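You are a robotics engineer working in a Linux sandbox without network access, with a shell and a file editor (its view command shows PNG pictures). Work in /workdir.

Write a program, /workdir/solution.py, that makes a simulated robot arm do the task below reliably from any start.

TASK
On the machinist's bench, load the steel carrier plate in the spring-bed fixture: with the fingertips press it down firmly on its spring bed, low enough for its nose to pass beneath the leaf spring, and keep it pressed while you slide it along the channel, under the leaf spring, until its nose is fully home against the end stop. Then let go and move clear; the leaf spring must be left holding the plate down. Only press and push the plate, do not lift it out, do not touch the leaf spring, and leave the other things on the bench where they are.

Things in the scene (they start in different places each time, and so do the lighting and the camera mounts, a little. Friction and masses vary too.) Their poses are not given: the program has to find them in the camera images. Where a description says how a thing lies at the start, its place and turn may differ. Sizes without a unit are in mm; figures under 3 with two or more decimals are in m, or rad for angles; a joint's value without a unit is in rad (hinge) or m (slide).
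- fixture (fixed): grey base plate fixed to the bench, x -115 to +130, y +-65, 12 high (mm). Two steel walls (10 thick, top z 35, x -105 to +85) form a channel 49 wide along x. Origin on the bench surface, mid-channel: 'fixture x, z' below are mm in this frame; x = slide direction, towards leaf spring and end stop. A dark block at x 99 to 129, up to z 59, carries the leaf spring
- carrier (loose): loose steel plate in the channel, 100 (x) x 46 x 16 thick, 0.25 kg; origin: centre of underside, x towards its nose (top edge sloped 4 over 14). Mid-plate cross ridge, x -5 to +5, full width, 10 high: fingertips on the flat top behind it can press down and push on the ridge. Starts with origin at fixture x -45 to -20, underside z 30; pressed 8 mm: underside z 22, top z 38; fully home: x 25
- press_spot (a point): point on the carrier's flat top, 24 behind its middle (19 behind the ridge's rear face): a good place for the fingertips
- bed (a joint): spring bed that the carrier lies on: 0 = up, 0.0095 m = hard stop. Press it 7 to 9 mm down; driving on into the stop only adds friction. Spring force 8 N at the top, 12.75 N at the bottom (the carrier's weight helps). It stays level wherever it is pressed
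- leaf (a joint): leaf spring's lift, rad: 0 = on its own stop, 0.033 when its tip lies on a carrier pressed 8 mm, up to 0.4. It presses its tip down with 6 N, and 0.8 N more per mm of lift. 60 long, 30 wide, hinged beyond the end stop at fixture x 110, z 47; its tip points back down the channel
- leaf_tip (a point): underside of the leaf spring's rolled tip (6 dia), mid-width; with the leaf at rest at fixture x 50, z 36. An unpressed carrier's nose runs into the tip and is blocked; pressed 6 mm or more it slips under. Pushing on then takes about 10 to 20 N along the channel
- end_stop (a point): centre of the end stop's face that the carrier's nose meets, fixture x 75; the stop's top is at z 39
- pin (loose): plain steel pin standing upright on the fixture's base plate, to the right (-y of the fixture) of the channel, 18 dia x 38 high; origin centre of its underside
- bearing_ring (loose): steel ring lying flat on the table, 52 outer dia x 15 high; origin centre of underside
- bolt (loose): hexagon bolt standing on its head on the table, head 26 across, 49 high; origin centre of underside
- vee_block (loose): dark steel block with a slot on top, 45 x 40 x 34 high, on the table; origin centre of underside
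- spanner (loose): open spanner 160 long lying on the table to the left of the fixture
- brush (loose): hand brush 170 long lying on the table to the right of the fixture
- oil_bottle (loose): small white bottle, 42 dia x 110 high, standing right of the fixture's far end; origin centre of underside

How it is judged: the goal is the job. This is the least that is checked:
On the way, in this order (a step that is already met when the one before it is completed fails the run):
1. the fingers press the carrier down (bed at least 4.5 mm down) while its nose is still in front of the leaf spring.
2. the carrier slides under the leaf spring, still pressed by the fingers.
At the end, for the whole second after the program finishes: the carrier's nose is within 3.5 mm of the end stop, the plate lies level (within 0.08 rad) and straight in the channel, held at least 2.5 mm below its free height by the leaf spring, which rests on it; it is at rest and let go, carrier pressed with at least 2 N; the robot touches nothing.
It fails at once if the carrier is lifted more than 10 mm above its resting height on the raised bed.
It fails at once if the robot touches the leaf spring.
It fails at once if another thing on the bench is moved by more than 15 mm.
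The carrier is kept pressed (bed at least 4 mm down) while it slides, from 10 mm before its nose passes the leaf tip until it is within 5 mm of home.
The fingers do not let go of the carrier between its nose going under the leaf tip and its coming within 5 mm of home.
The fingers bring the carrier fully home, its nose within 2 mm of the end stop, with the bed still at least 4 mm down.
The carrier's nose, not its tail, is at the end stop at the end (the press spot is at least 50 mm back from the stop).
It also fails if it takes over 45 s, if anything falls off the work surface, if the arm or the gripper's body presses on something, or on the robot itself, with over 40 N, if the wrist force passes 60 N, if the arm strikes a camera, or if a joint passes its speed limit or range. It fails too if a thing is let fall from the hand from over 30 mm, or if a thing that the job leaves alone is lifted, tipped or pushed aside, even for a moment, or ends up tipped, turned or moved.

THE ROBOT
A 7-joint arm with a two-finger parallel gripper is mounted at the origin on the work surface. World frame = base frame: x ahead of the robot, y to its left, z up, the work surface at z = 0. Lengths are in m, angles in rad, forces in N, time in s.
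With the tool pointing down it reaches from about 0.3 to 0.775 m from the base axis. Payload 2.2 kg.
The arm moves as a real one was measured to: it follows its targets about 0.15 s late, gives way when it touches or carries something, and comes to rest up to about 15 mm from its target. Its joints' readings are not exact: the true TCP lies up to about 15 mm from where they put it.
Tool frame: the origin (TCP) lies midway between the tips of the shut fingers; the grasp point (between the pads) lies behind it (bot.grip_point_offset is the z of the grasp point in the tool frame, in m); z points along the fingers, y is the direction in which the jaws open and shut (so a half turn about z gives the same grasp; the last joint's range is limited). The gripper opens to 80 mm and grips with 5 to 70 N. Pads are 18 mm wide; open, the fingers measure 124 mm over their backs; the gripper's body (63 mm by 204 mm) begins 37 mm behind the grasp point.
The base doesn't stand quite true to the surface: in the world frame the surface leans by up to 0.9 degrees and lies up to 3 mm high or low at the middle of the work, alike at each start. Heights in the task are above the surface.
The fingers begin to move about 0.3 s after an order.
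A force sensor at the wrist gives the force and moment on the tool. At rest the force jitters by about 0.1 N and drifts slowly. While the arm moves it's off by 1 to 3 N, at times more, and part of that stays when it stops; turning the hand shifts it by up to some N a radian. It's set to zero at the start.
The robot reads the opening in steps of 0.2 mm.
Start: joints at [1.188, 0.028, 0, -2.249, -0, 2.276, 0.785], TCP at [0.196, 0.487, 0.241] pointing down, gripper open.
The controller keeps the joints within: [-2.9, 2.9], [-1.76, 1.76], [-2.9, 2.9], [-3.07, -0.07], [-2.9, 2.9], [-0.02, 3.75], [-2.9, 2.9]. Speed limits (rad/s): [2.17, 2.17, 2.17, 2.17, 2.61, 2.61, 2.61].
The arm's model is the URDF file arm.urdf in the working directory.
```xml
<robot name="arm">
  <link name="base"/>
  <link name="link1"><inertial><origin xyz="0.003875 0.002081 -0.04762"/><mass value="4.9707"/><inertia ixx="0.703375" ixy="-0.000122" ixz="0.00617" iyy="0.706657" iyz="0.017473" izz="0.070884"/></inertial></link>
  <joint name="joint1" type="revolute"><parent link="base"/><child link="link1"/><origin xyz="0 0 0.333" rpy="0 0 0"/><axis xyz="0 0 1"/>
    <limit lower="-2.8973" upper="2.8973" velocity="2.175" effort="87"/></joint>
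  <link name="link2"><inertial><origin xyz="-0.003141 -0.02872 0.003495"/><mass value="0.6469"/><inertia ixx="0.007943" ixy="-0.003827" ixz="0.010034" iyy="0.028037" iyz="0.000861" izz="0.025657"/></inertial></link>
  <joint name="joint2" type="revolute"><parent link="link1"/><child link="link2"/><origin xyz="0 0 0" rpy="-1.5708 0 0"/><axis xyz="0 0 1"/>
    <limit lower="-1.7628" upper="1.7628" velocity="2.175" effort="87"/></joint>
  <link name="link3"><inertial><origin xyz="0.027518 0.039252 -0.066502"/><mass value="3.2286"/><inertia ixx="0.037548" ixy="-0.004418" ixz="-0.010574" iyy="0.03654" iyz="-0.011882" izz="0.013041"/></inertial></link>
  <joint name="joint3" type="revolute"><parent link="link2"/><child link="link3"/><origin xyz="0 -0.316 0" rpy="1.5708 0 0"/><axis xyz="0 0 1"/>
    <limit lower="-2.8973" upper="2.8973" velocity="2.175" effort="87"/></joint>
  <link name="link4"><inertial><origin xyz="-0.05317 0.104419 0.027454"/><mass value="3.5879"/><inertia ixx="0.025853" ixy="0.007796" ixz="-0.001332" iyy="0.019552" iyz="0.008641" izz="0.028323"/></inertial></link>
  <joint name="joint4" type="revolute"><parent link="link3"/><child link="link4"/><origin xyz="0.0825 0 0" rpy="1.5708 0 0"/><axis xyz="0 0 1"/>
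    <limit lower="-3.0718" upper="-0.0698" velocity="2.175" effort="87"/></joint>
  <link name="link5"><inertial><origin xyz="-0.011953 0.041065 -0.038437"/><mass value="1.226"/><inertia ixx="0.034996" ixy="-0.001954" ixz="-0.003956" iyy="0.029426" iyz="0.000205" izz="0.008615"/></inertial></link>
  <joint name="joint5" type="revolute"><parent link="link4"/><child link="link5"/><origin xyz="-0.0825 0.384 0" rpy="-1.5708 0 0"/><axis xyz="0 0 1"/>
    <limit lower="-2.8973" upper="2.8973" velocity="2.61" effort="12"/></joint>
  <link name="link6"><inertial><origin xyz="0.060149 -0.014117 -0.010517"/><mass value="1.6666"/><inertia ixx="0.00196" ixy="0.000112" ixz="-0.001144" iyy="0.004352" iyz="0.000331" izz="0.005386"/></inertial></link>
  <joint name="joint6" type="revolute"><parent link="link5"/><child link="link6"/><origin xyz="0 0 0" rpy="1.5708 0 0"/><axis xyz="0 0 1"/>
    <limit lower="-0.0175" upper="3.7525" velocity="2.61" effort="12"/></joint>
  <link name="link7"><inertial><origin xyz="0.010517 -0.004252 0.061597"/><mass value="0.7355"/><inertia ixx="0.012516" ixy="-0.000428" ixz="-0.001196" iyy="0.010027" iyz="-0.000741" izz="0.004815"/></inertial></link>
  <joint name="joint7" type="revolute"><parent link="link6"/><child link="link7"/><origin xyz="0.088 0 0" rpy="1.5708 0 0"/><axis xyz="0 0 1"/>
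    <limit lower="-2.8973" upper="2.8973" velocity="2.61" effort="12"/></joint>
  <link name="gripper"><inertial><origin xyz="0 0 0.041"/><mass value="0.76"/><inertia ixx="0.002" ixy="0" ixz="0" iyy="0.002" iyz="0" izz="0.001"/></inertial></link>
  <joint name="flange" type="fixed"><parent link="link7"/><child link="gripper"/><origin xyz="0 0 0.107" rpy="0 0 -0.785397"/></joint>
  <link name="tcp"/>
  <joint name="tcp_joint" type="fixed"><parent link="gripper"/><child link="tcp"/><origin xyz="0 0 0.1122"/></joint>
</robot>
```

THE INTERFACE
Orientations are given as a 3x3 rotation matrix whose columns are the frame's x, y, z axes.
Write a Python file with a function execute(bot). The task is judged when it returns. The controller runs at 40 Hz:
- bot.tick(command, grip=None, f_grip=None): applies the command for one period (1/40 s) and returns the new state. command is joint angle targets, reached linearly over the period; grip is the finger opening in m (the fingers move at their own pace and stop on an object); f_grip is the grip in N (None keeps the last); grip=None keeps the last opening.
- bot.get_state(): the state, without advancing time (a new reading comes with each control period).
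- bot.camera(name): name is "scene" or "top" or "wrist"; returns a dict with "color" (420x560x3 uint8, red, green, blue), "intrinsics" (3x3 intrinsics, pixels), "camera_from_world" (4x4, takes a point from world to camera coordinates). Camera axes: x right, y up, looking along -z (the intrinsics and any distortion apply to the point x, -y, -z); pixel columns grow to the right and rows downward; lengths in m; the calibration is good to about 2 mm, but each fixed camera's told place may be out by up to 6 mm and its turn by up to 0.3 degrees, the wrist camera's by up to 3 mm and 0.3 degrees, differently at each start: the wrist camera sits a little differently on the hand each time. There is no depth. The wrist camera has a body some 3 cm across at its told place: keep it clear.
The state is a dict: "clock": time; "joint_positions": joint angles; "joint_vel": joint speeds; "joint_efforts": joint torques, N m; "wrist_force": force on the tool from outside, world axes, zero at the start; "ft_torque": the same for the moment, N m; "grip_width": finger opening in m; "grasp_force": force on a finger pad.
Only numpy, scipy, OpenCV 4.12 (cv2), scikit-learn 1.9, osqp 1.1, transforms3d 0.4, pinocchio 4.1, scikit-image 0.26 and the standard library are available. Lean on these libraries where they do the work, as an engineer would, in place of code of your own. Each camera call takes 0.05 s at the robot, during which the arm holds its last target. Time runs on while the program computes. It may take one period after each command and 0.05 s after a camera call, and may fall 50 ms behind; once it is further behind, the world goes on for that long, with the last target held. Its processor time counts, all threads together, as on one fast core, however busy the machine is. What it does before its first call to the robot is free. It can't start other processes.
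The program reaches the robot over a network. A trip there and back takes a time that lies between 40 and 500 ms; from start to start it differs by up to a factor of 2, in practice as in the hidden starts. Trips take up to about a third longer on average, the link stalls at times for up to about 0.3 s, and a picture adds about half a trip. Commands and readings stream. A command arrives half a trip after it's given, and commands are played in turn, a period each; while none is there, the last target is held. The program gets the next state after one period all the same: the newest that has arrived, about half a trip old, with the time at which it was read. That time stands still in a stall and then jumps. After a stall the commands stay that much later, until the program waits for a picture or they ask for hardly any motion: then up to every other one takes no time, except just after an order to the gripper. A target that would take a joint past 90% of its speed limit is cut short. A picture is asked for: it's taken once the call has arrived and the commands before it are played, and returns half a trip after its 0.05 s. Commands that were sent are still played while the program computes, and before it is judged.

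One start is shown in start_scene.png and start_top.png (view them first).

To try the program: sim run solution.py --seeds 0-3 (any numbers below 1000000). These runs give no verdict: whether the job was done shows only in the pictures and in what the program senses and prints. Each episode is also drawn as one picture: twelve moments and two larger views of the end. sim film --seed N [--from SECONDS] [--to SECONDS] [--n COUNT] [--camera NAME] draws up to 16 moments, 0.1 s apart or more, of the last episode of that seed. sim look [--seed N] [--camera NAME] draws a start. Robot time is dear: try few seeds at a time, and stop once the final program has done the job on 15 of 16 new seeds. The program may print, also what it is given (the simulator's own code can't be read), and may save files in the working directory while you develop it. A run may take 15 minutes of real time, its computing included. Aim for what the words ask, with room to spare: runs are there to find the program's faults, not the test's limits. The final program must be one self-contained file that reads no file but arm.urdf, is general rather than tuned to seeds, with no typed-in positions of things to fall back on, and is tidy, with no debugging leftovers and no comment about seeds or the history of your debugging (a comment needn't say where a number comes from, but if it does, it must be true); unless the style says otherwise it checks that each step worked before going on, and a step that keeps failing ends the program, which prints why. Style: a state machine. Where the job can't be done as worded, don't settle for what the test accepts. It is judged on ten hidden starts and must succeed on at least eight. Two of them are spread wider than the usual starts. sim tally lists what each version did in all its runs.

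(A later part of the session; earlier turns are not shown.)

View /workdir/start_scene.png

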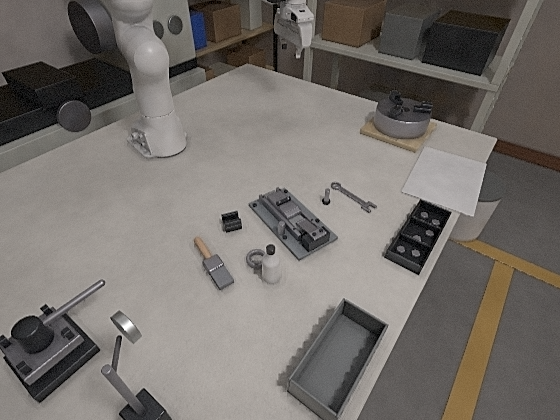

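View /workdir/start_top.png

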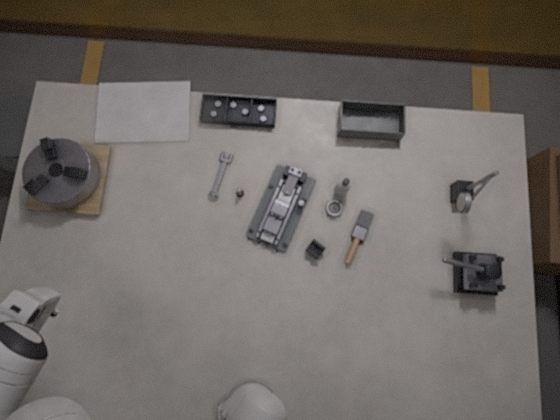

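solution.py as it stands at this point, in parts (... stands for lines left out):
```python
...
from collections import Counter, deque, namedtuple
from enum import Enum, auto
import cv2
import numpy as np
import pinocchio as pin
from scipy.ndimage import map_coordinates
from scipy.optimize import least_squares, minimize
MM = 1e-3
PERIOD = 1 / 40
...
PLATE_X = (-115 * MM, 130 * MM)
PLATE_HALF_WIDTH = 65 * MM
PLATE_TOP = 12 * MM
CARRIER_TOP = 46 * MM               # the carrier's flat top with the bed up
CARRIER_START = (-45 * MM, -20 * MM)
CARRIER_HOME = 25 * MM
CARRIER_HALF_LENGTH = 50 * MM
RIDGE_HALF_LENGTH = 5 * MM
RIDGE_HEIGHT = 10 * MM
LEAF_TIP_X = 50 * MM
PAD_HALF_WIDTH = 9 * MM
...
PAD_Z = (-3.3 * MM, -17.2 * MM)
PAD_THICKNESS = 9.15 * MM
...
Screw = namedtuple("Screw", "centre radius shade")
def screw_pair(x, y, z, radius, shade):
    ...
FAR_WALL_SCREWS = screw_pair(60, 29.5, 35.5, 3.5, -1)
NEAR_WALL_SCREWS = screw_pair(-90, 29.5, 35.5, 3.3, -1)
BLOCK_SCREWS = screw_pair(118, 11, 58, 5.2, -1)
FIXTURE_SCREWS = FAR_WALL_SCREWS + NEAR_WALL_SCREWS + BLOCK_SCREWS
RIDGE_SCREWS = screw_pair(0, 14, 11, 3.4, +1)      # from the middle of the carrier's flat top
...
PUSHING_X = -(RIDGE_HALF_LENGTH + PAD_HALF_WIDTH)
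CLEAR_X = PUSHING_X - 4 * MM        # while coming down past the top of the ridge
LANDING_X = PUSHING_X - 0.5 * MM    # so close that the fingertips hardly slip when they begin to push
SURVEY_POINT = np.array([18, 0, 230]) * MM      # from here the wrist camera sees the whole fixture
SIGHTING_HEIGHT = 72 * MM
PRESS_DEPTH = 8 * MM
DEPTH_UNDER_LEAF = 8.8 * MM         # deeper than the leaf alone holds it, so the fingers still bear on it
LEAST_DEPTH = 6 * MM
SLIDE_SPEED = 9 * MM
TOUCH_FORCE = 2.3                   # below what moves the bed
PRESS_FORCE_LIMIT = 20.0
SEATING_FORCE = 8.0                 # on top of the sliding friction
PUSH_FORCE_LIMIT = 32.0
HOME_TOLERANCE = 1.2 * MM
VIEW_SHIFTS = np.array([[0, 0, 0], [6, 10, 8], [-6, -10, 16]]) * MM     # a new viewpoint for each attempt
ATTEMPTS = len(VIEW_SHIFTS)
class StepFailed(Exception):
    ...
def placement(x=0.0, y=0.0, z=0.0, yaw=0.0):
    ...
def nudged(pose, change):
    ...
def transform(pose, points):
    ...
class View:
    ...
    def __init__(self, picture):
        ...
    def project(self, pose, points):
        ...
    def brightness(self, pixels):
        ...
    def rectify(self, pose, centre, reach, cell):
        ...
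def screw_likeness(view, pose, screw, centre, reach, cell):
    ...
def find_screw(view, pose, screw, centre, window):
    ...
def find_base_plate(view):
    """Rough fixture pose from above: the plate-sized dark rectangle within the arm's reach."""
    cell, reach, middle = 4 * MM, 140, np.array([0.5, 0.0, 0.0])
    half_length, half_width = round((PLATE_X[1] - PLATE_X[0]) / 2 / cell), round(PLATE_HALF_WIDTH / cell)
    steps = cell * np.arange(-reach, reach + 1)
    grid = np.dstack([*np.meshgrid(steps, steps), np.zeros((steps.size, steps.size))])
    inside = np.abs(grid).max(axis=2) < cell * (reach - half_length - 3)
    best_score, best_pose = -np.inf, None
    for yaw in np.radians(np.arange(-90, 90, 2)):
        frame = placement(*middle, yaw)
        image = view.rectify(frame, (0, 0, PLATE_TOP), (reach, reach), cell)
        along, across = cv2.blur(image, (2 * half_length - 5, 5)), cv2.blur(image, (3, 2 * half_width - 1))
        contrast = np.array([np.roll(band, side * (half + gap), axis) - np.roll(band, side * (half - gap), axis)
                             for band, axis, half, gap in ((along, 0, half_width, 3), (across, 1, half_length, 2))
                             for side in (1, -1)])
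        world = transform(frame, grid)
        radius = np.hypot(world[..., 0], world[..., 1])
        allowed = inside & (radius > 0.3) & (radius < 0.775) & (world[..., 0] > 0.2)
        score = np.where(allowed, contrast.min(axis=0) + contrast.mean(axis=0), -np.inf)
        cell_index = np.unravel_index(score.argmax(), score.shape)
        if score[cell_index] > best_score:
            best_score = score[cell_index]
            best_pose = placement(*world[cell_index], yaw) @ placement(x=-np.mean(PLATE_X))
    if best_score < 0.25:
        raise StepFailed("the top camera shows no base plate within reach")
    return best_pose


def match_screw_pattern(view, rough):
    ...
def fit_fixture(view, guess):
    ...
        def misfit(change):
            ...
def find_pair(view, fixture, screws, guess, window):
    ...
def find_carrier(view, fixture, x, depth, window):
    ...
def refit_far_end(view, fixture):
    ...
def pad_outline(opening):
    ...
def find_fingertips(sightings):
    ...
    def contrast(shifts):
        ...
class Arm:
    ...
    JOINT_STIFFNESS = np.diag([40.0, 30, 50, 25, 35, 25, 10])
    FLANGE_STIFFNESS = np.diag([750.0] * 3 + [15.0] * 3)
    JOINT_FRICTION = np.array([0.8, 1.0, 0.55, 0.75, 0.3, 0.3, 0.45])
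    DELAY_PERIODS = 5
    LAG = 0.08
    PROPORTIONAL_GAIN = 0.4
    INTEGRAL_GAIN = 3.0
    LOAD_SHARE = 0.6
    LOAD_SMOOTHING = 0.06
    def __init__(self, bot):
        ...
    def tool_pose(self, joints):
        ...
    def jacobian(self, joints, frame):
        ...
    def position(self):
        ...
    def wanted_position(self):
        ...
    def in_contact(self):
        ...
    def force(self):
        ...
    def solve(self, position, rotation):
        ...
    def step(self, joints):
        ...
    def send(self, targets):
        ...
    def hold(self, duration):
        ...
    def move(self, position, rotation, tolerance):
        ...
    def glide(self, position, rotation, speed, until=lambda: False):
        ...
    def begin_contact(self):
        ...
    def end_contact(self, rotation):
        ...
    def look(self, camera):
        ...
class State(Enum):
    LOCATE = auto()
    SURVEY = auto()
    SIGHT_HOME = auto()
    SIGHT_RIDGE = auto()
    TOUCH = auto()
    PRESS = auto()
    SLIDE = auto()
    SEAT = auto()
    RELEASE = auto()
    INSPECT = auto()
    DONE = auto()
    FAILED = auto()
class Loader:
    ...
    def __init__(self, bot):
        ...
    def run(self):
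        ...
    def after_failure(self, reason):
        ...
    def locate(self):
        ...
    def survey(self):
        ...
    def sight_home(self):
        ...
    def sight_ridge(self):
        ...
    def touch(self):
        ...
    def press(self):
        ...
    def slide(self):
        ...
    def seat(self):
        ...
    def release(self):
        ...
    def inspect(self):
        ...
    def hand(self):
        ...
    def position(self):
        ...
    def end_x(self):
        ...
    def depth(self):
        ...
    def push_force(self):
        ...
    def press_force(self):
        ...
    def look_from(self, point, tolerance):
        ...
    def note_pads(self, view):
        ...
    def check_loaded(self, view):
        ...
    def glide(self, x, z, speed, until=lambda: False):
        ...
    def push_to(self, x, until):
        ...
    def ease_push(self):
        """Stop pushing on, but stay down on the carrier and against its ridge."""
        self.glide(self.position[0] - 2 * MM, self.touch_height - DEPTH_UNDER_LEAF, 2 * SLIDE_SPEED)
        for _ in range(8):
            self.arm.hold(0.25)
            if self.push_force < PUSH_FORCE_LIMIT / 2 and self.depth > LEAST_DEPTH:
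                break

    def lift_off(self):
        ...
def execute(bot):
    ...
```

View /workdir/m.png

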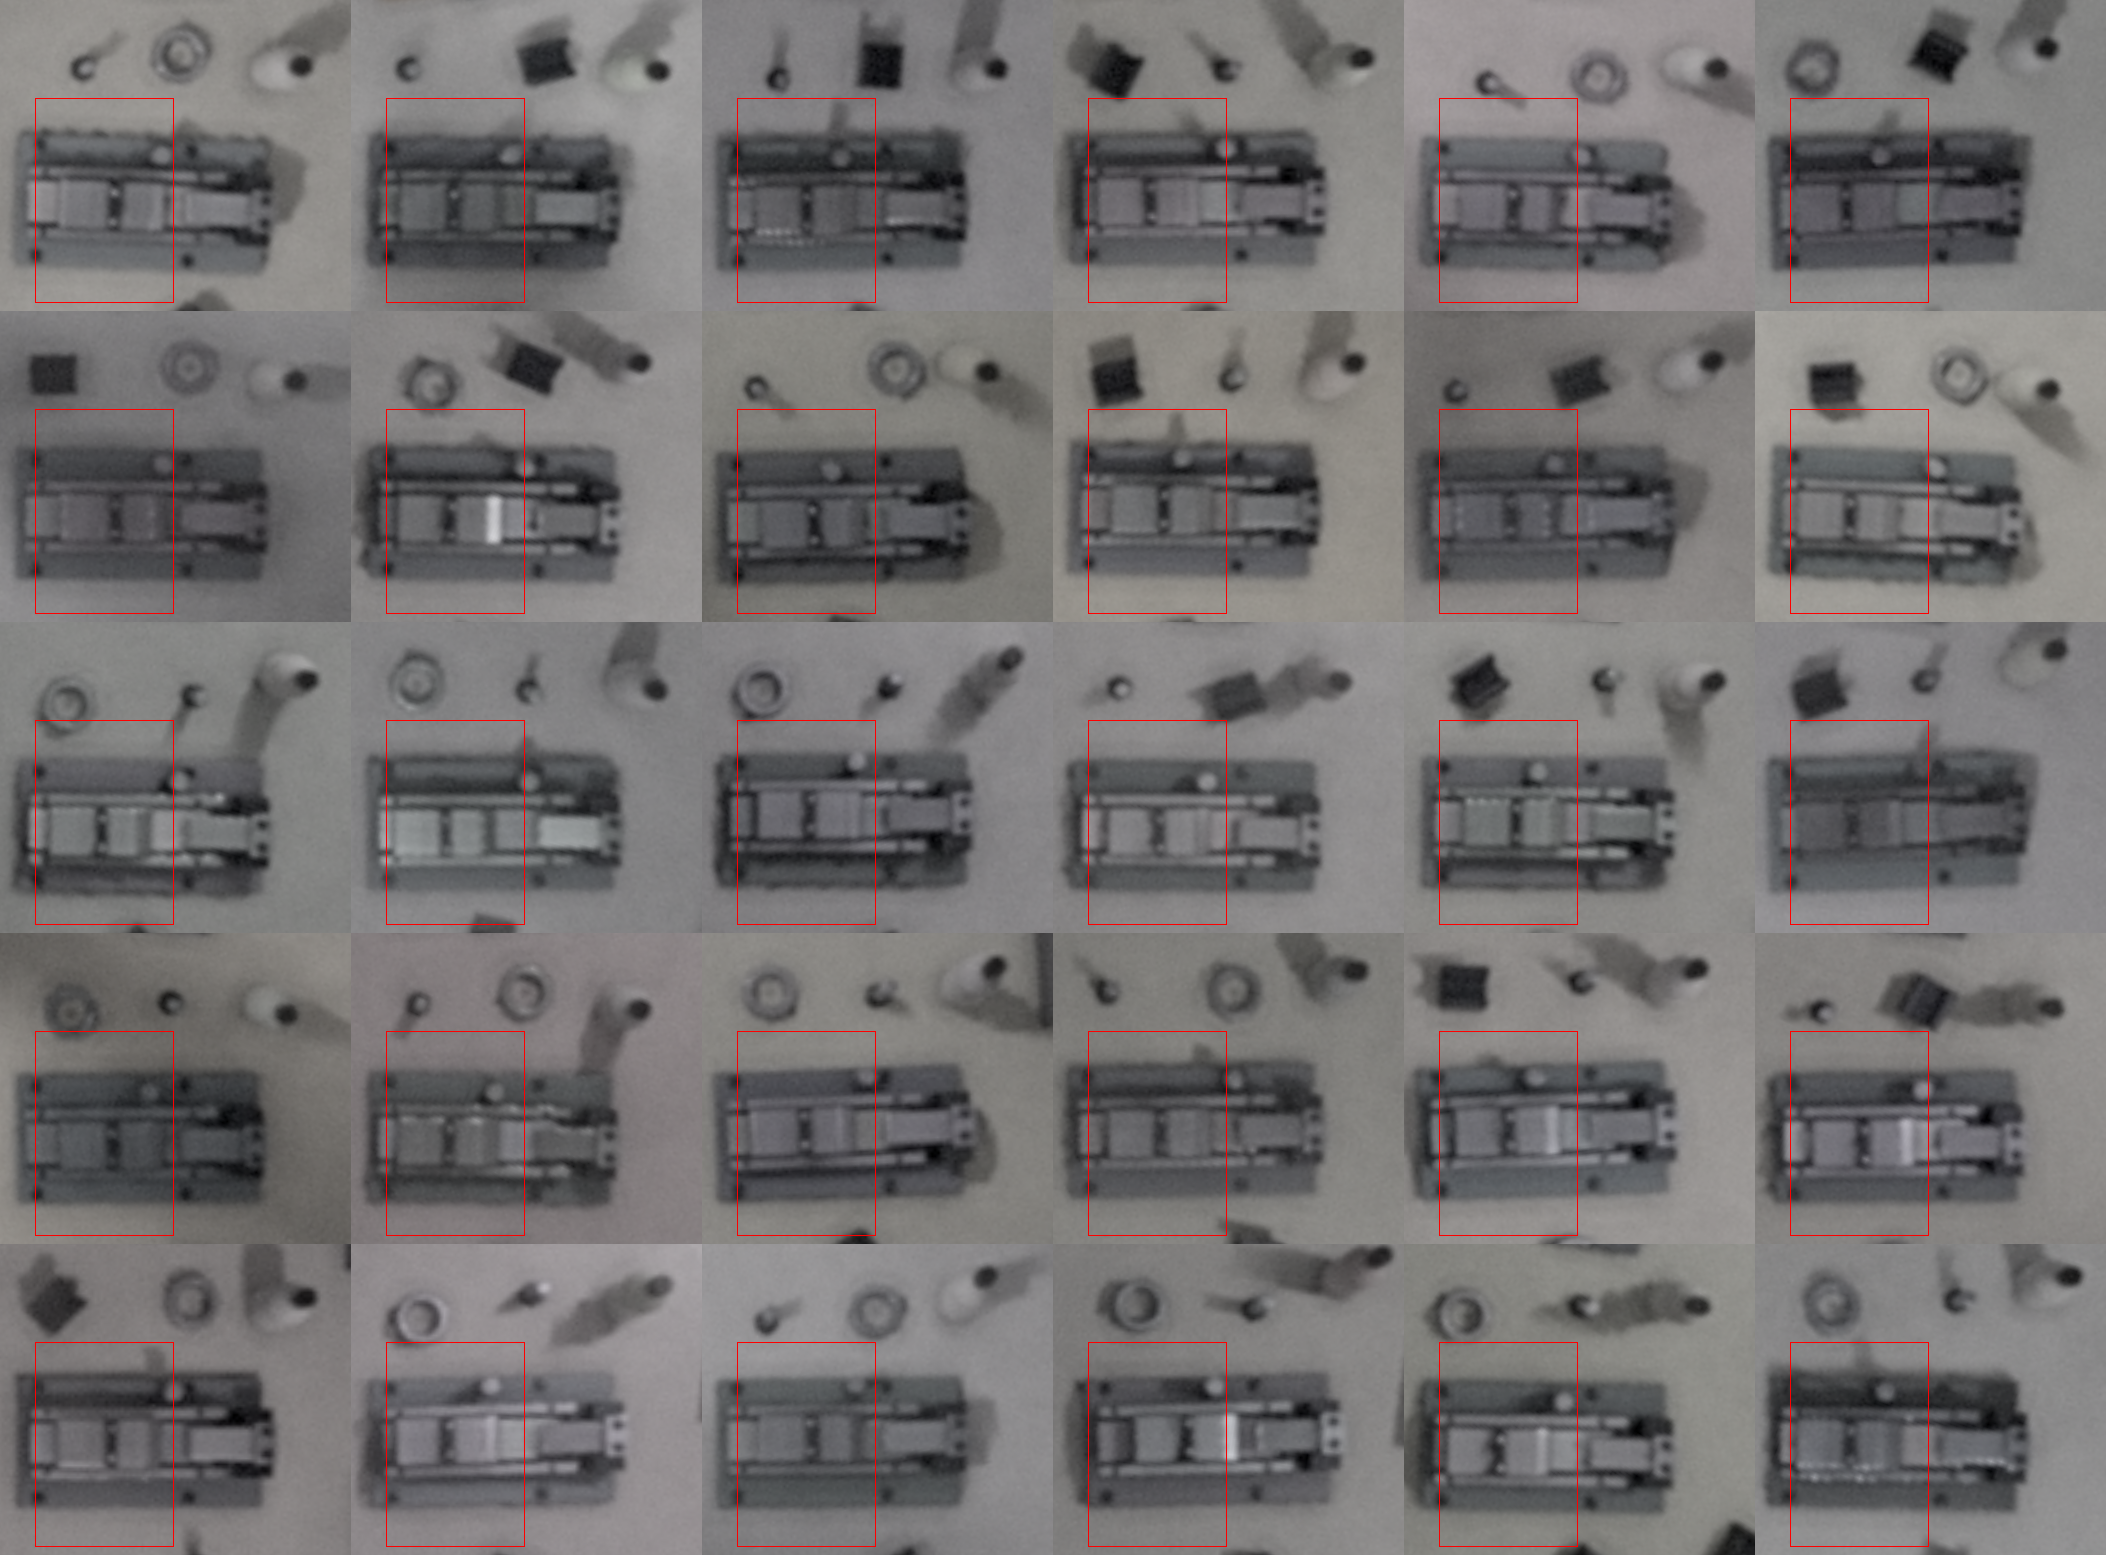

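```bash
cd /workdir; python - <<'E'
s=open('solution.py').read()
s=s.replace("Stop pushing on, but stay down on the carrier and against its ridge.","Take the push off, but stay down on the carrier.")
s=s.replace("    cell, reach, middle = 4 * MM, 140, np.array([0.5, 0.0, 0.0])\n","    cell, reach, middle = 4 * MM, 140, np.array([0.5, 0.0, 0.0])     # a grid over the arm's whole work area\n")
open('solution.py','w').write(s)
E
sim run solution.py --seeds 2000-2003; sim run solution.py --seeds 2004-2007
```

```text
seed 2000: ran (24.17 s, 0.48 s of it while the program computed)
  peaks (forces smoothed over 0.04 s; joint_speed as a share of its limit): {'wrist_N': 15.19, 'joint_speed': 0.42}
  printed:
    Loaded: the carrier lies 0.0 mm from home, held 8.7 mm down.
seed 2001: ran (24.87 s, 0.43 s of it while the program computed)
  peaks (forces smoothed over 0.04 s; joint_speed as a share of its limit): {'wrist_N': 14.35, 'joint_speed': 0.46}
  printed:
    Loaded: the carrier lies 0.3 mm from home, held 8.2 mm down.
seed 2002: ran (22.88 s, 0.48 s of it while the program computed)
  peaks (forces smoothed over 0.04 s; joint_speed as a share of its limit): {'wrist_N': 13.22, 'joint_speed': 0.37}
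  printed:
    Loaded: the carrier lies 0.1 mm from home, held 8.3 mm down.
seed 2003: ran (22.5 s, 0.49 s of it while the program computed)
  peaks (forces smoothed over 0.04 s; joint_speed as a share of its limit): {'wrist_N': 14.1, 'joint_speed': 0.41}
  printed:
    Loaded: the carrier lies 0.0 mm from home, held 9.2 mm down.
seed 2000 drawn, picture: /workdir/pics/film_24_2000.png
seed 2001 drawn, picture: /workdir/pics/film_24_2001.png
seed 2002 drawn, picture: /workdir/pics/film_24_2002.png
seed 2003 drawn, picture: /workdir/pics/film_24_2003.png
4 run
seed 2004: ran (24.12 s, 0.43 s of it while the program computed)
  peaks (forces smoothed over 0.04 s; joint_speed as a share of its limit): {'wrist_N': 14.97, 'joint_speed': 0.43}
  printed:
    Loaded: the carrier lies 0.0 mm from home, held 8.0 mm down.
seed 2005: ran (25.97 s, 0.47 s of it while the program computed)
  peaks (forces smoothed over 0.04 s; joint_speed as a share of its limit): {'wrist_N': 13.19, 'joint_speed': 0.46}
  printed:
    Loaded: the carrier lies 0.2 mm from home, held 7.4 mm down.
seed 2006: ran (24.5 s, 0.42 s of it while the program computed)
  peaks (forces smoothed over 0.04 s; joint_speed as a share of its limit): {'wrist_N': 14.2, 'joint_speed': 0.39}
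  printed:
    Loaded: the carrier lies 0.4 mm from home, held 7.9 mm down.
seed 2007: ran (24.71 s, 0.45 s of it while the program computed)
  peaks (forces smoothed over 0.04 s; joint_speed as a share of its limit): {'wrist_N': 13.77, 'joint_speed': 0.46}
  printed:
    Loaded: the carrier lies 0.2 mm from home, held 7.2 mm down.
seed 2004 drawn, picture: /workdir/pics/film_28_2004.png
seed 2005 drawn, picture: /workdir/pics/film_28_2005.png
seed 2006 drawn, picture: /workdir/pics/film_28_2006.png
seed 2007 drawn, picture: /workdir/pics/film_28_2007.png
4 run
```

```bash
cd /workdir; sim run solution.py --seeds 2008-2011 | grep -v -e drawn -e printed; sim run solution.py --seeds 2012-2015 | grep -v -e drawn -e printed; python - <<'E'
import cv2,numpy as np,glob
F=sorted(glob.glob('pics/film_*_20??.png'),key=lambda f:f[-8:]); I=[cv2.imread(f) for f in F]
W=[cv2.resize(i[675:,:600],(480,360)) for i in I]
cv2.imwrite('m.png',np.vstack([np.hstack(W[k:k+4]) for k in range(0,16,4)]))
c=lambda i,r,k:cv2.resize(i[r*225+70:r*225+200,k*300+50:k*300+220],(255,195),interpolation=cv2.INTER_CUBIC)
W=[np.hstack([c(i,0,0),c(i,2,3)]) for i in I]
cv2.imwrite('m2.png',np.vstack([np.hstack(W[k:k+4]) for k in range(0,16,4)]))
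E
sim tally
```

View /workdir/m.png

View /workdir/m2.png

```text
seed 2008: ran (25.15 s, 0.52 s of it while the program computed)
  peaks (forces smoothed over 0.04 s; joint_speed as a share of its limit): {'wrist_N': 14.31, 'joint_speed': 0.47}
    Loaded: the carrier lies 0.2 mm from home, held 8.0 mm down.
seed 2009: ran (24.35 s, 0.5 s of it while the program computed)
  peaks (forces smoothed over 0.04 s; joint_speed as a share of its limit): {'wrist_N': 14.78, 'joint_speed': 0.42}
    Loaded: the carrier lies 0.1 mm from home, held 8.6 mm down.
seed 2010: ran (23.32 s, 0.5 s of it while the program computed)
  peaks (forces smoothed over 0.04 s; joint_speed as a share of its limit): {'wrist_N': 13.28, 'joint_speed': 0.4}
    Loaded: the carrier lies 0.3 mm from home, held 8.6 mm down.
seed 2011: ran (24.16 s, 0.5 s of it while the program computed)
  peaks (forces smoothed over 0.04 s; joint_speed as a share of its limit): {'wrist_N': 14.54, 'joint_speed': 0.48}
    Loaded: the carrier lies 0.3 mm from home, held 8.7 mm down.
4 run
seed 2012: ran (23.77 s, 0.53 s of it while the program computed)
  peaks (forces smoothed over 0.04 s; joint_speed as a share of its limit): {'wrist_N': 14.05, 'joint_speed': 0.5}
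    Loaded: the carrier lies 0.2 mm from home, held 8.3 mm down.
seed 2013: ran (22.96 s, 0.48 s of it while the program computed)
  peaks (forces smoothed over 0.04 s; joint_speed as a share of its limit): {'wrist_N': 13.85, 'joint_speed': 0.45}
    Loaded: the carrier lies 0.2 mm from home, held 7.4 mm down.
seed 2014: ran (23.03 s, 0.54 s of it while the program computed)
  peaks (forces smoothed over 0.04 s; joint_speed as a share of its limit): {'wrist_N': 14.14, 'joint_speed': 0.38}
    Loaded: the carrier lies 0.1 mm from home, held 8.9 mm down.
seed 2015: ran (25.46 s, 0.47 s of it while the program computed)
  peaks (forces smoothed over 0.04 s; joint_speed as a share of its limit): {'wrist_N': 13.5, 'joint_speed': 0.43}
    Loaded: the carrier lies 0.3 mm from home, held 8.5 mm down.
4 run
version 1, dev/probe.py: 1 runs, on seeds 0; peak wrist force 1 N, highest fall 0 mm, largest shift of a thing to be left alone 0 mm
version 2, dev/collect.py: 4 runs, on seeds 1-2,7,18; peak wrist force 2 N, highest fall 0 mm, largest shift of a thing to be left alone 0 mm
version 3, dev/logged.py: 2 runs, on seeds 0-1; peak wrist force 40 N, highest fall 0 mm, largest shift of a thing to be left alone 0 mm
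version 4, dev/logged.py: 4 runs, on seeds 2-5; peak wrist force 24 N, highest fall 0 mm, largest shift of a thing to be left alone 0 mm
version 5, dev/logged.py: 8 runs, on seeds 100-103; peak wrist force 16 N, highest fall 0 mm, largest shift of a thing to be left alone 0 mm
version 6, dev/faults.py: 1 runs, on seeds 100; peak wrist force 21 N, highest fall 0 mm, largest shift of a thing to be left alone 0 mm
version 7, solution.py as it stands: 16 runs, on seeds 2000-2015; peak wrist force 15 N, highest fall 0 mm, largest shift of a thing to be left alone 0 mm
```

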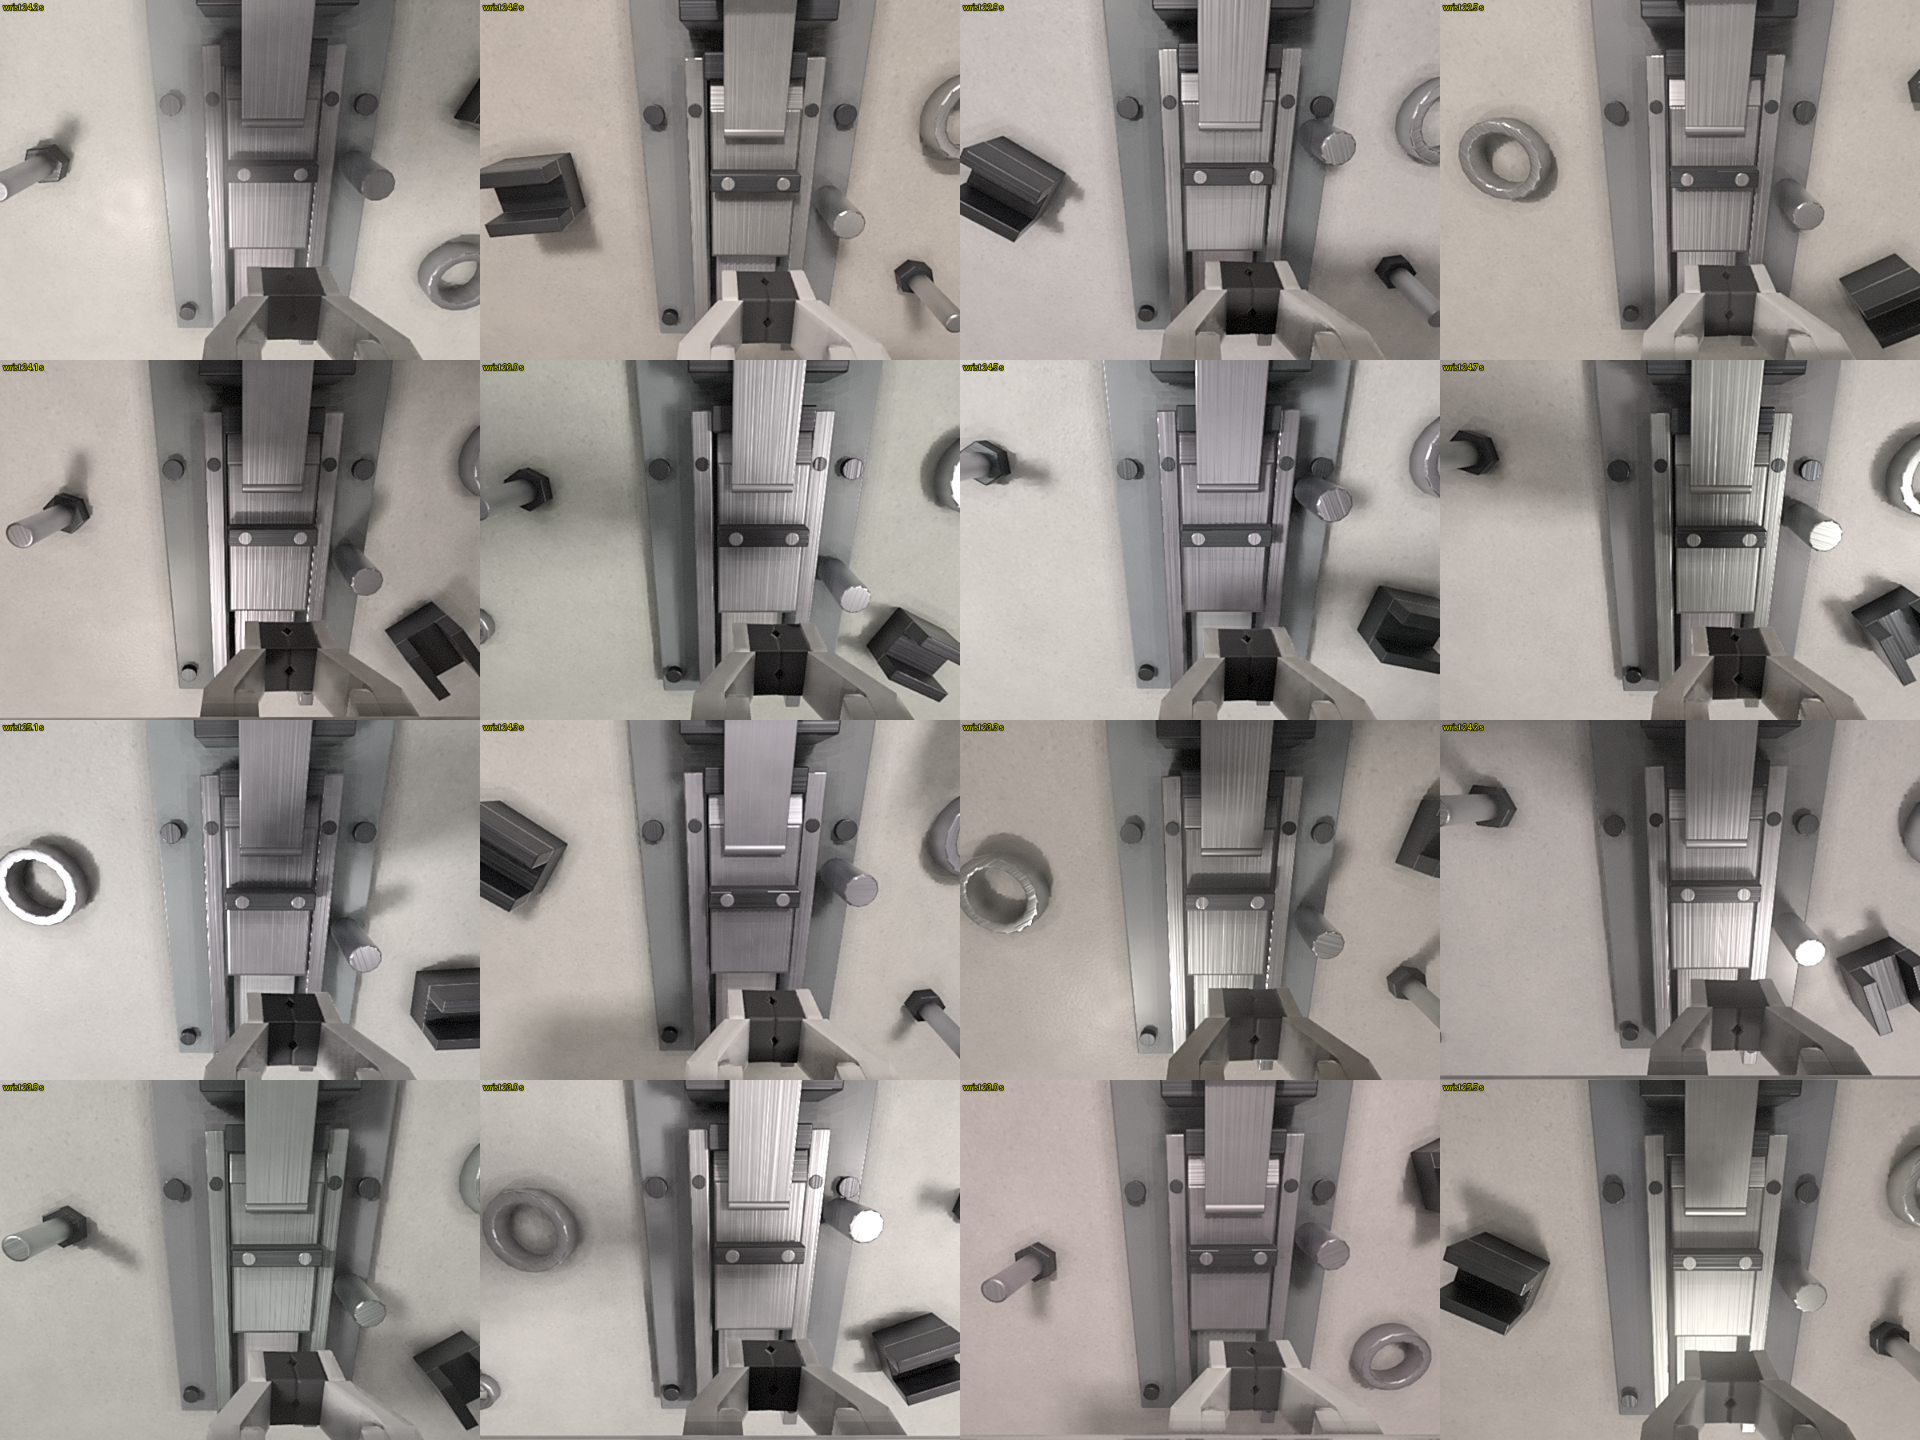

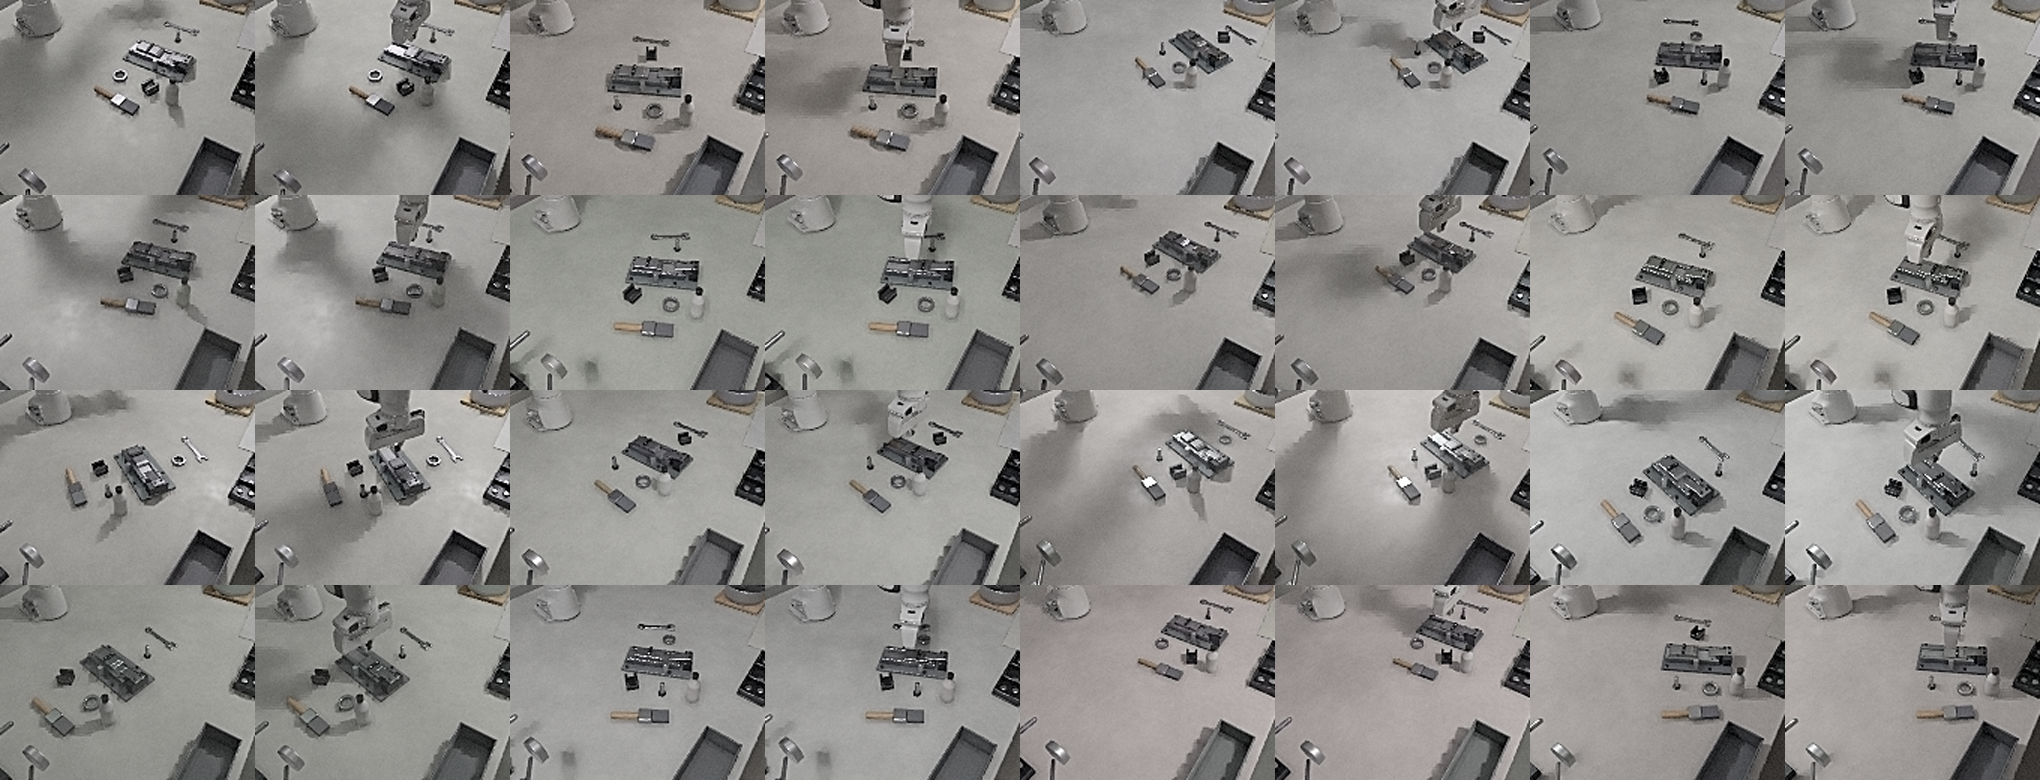

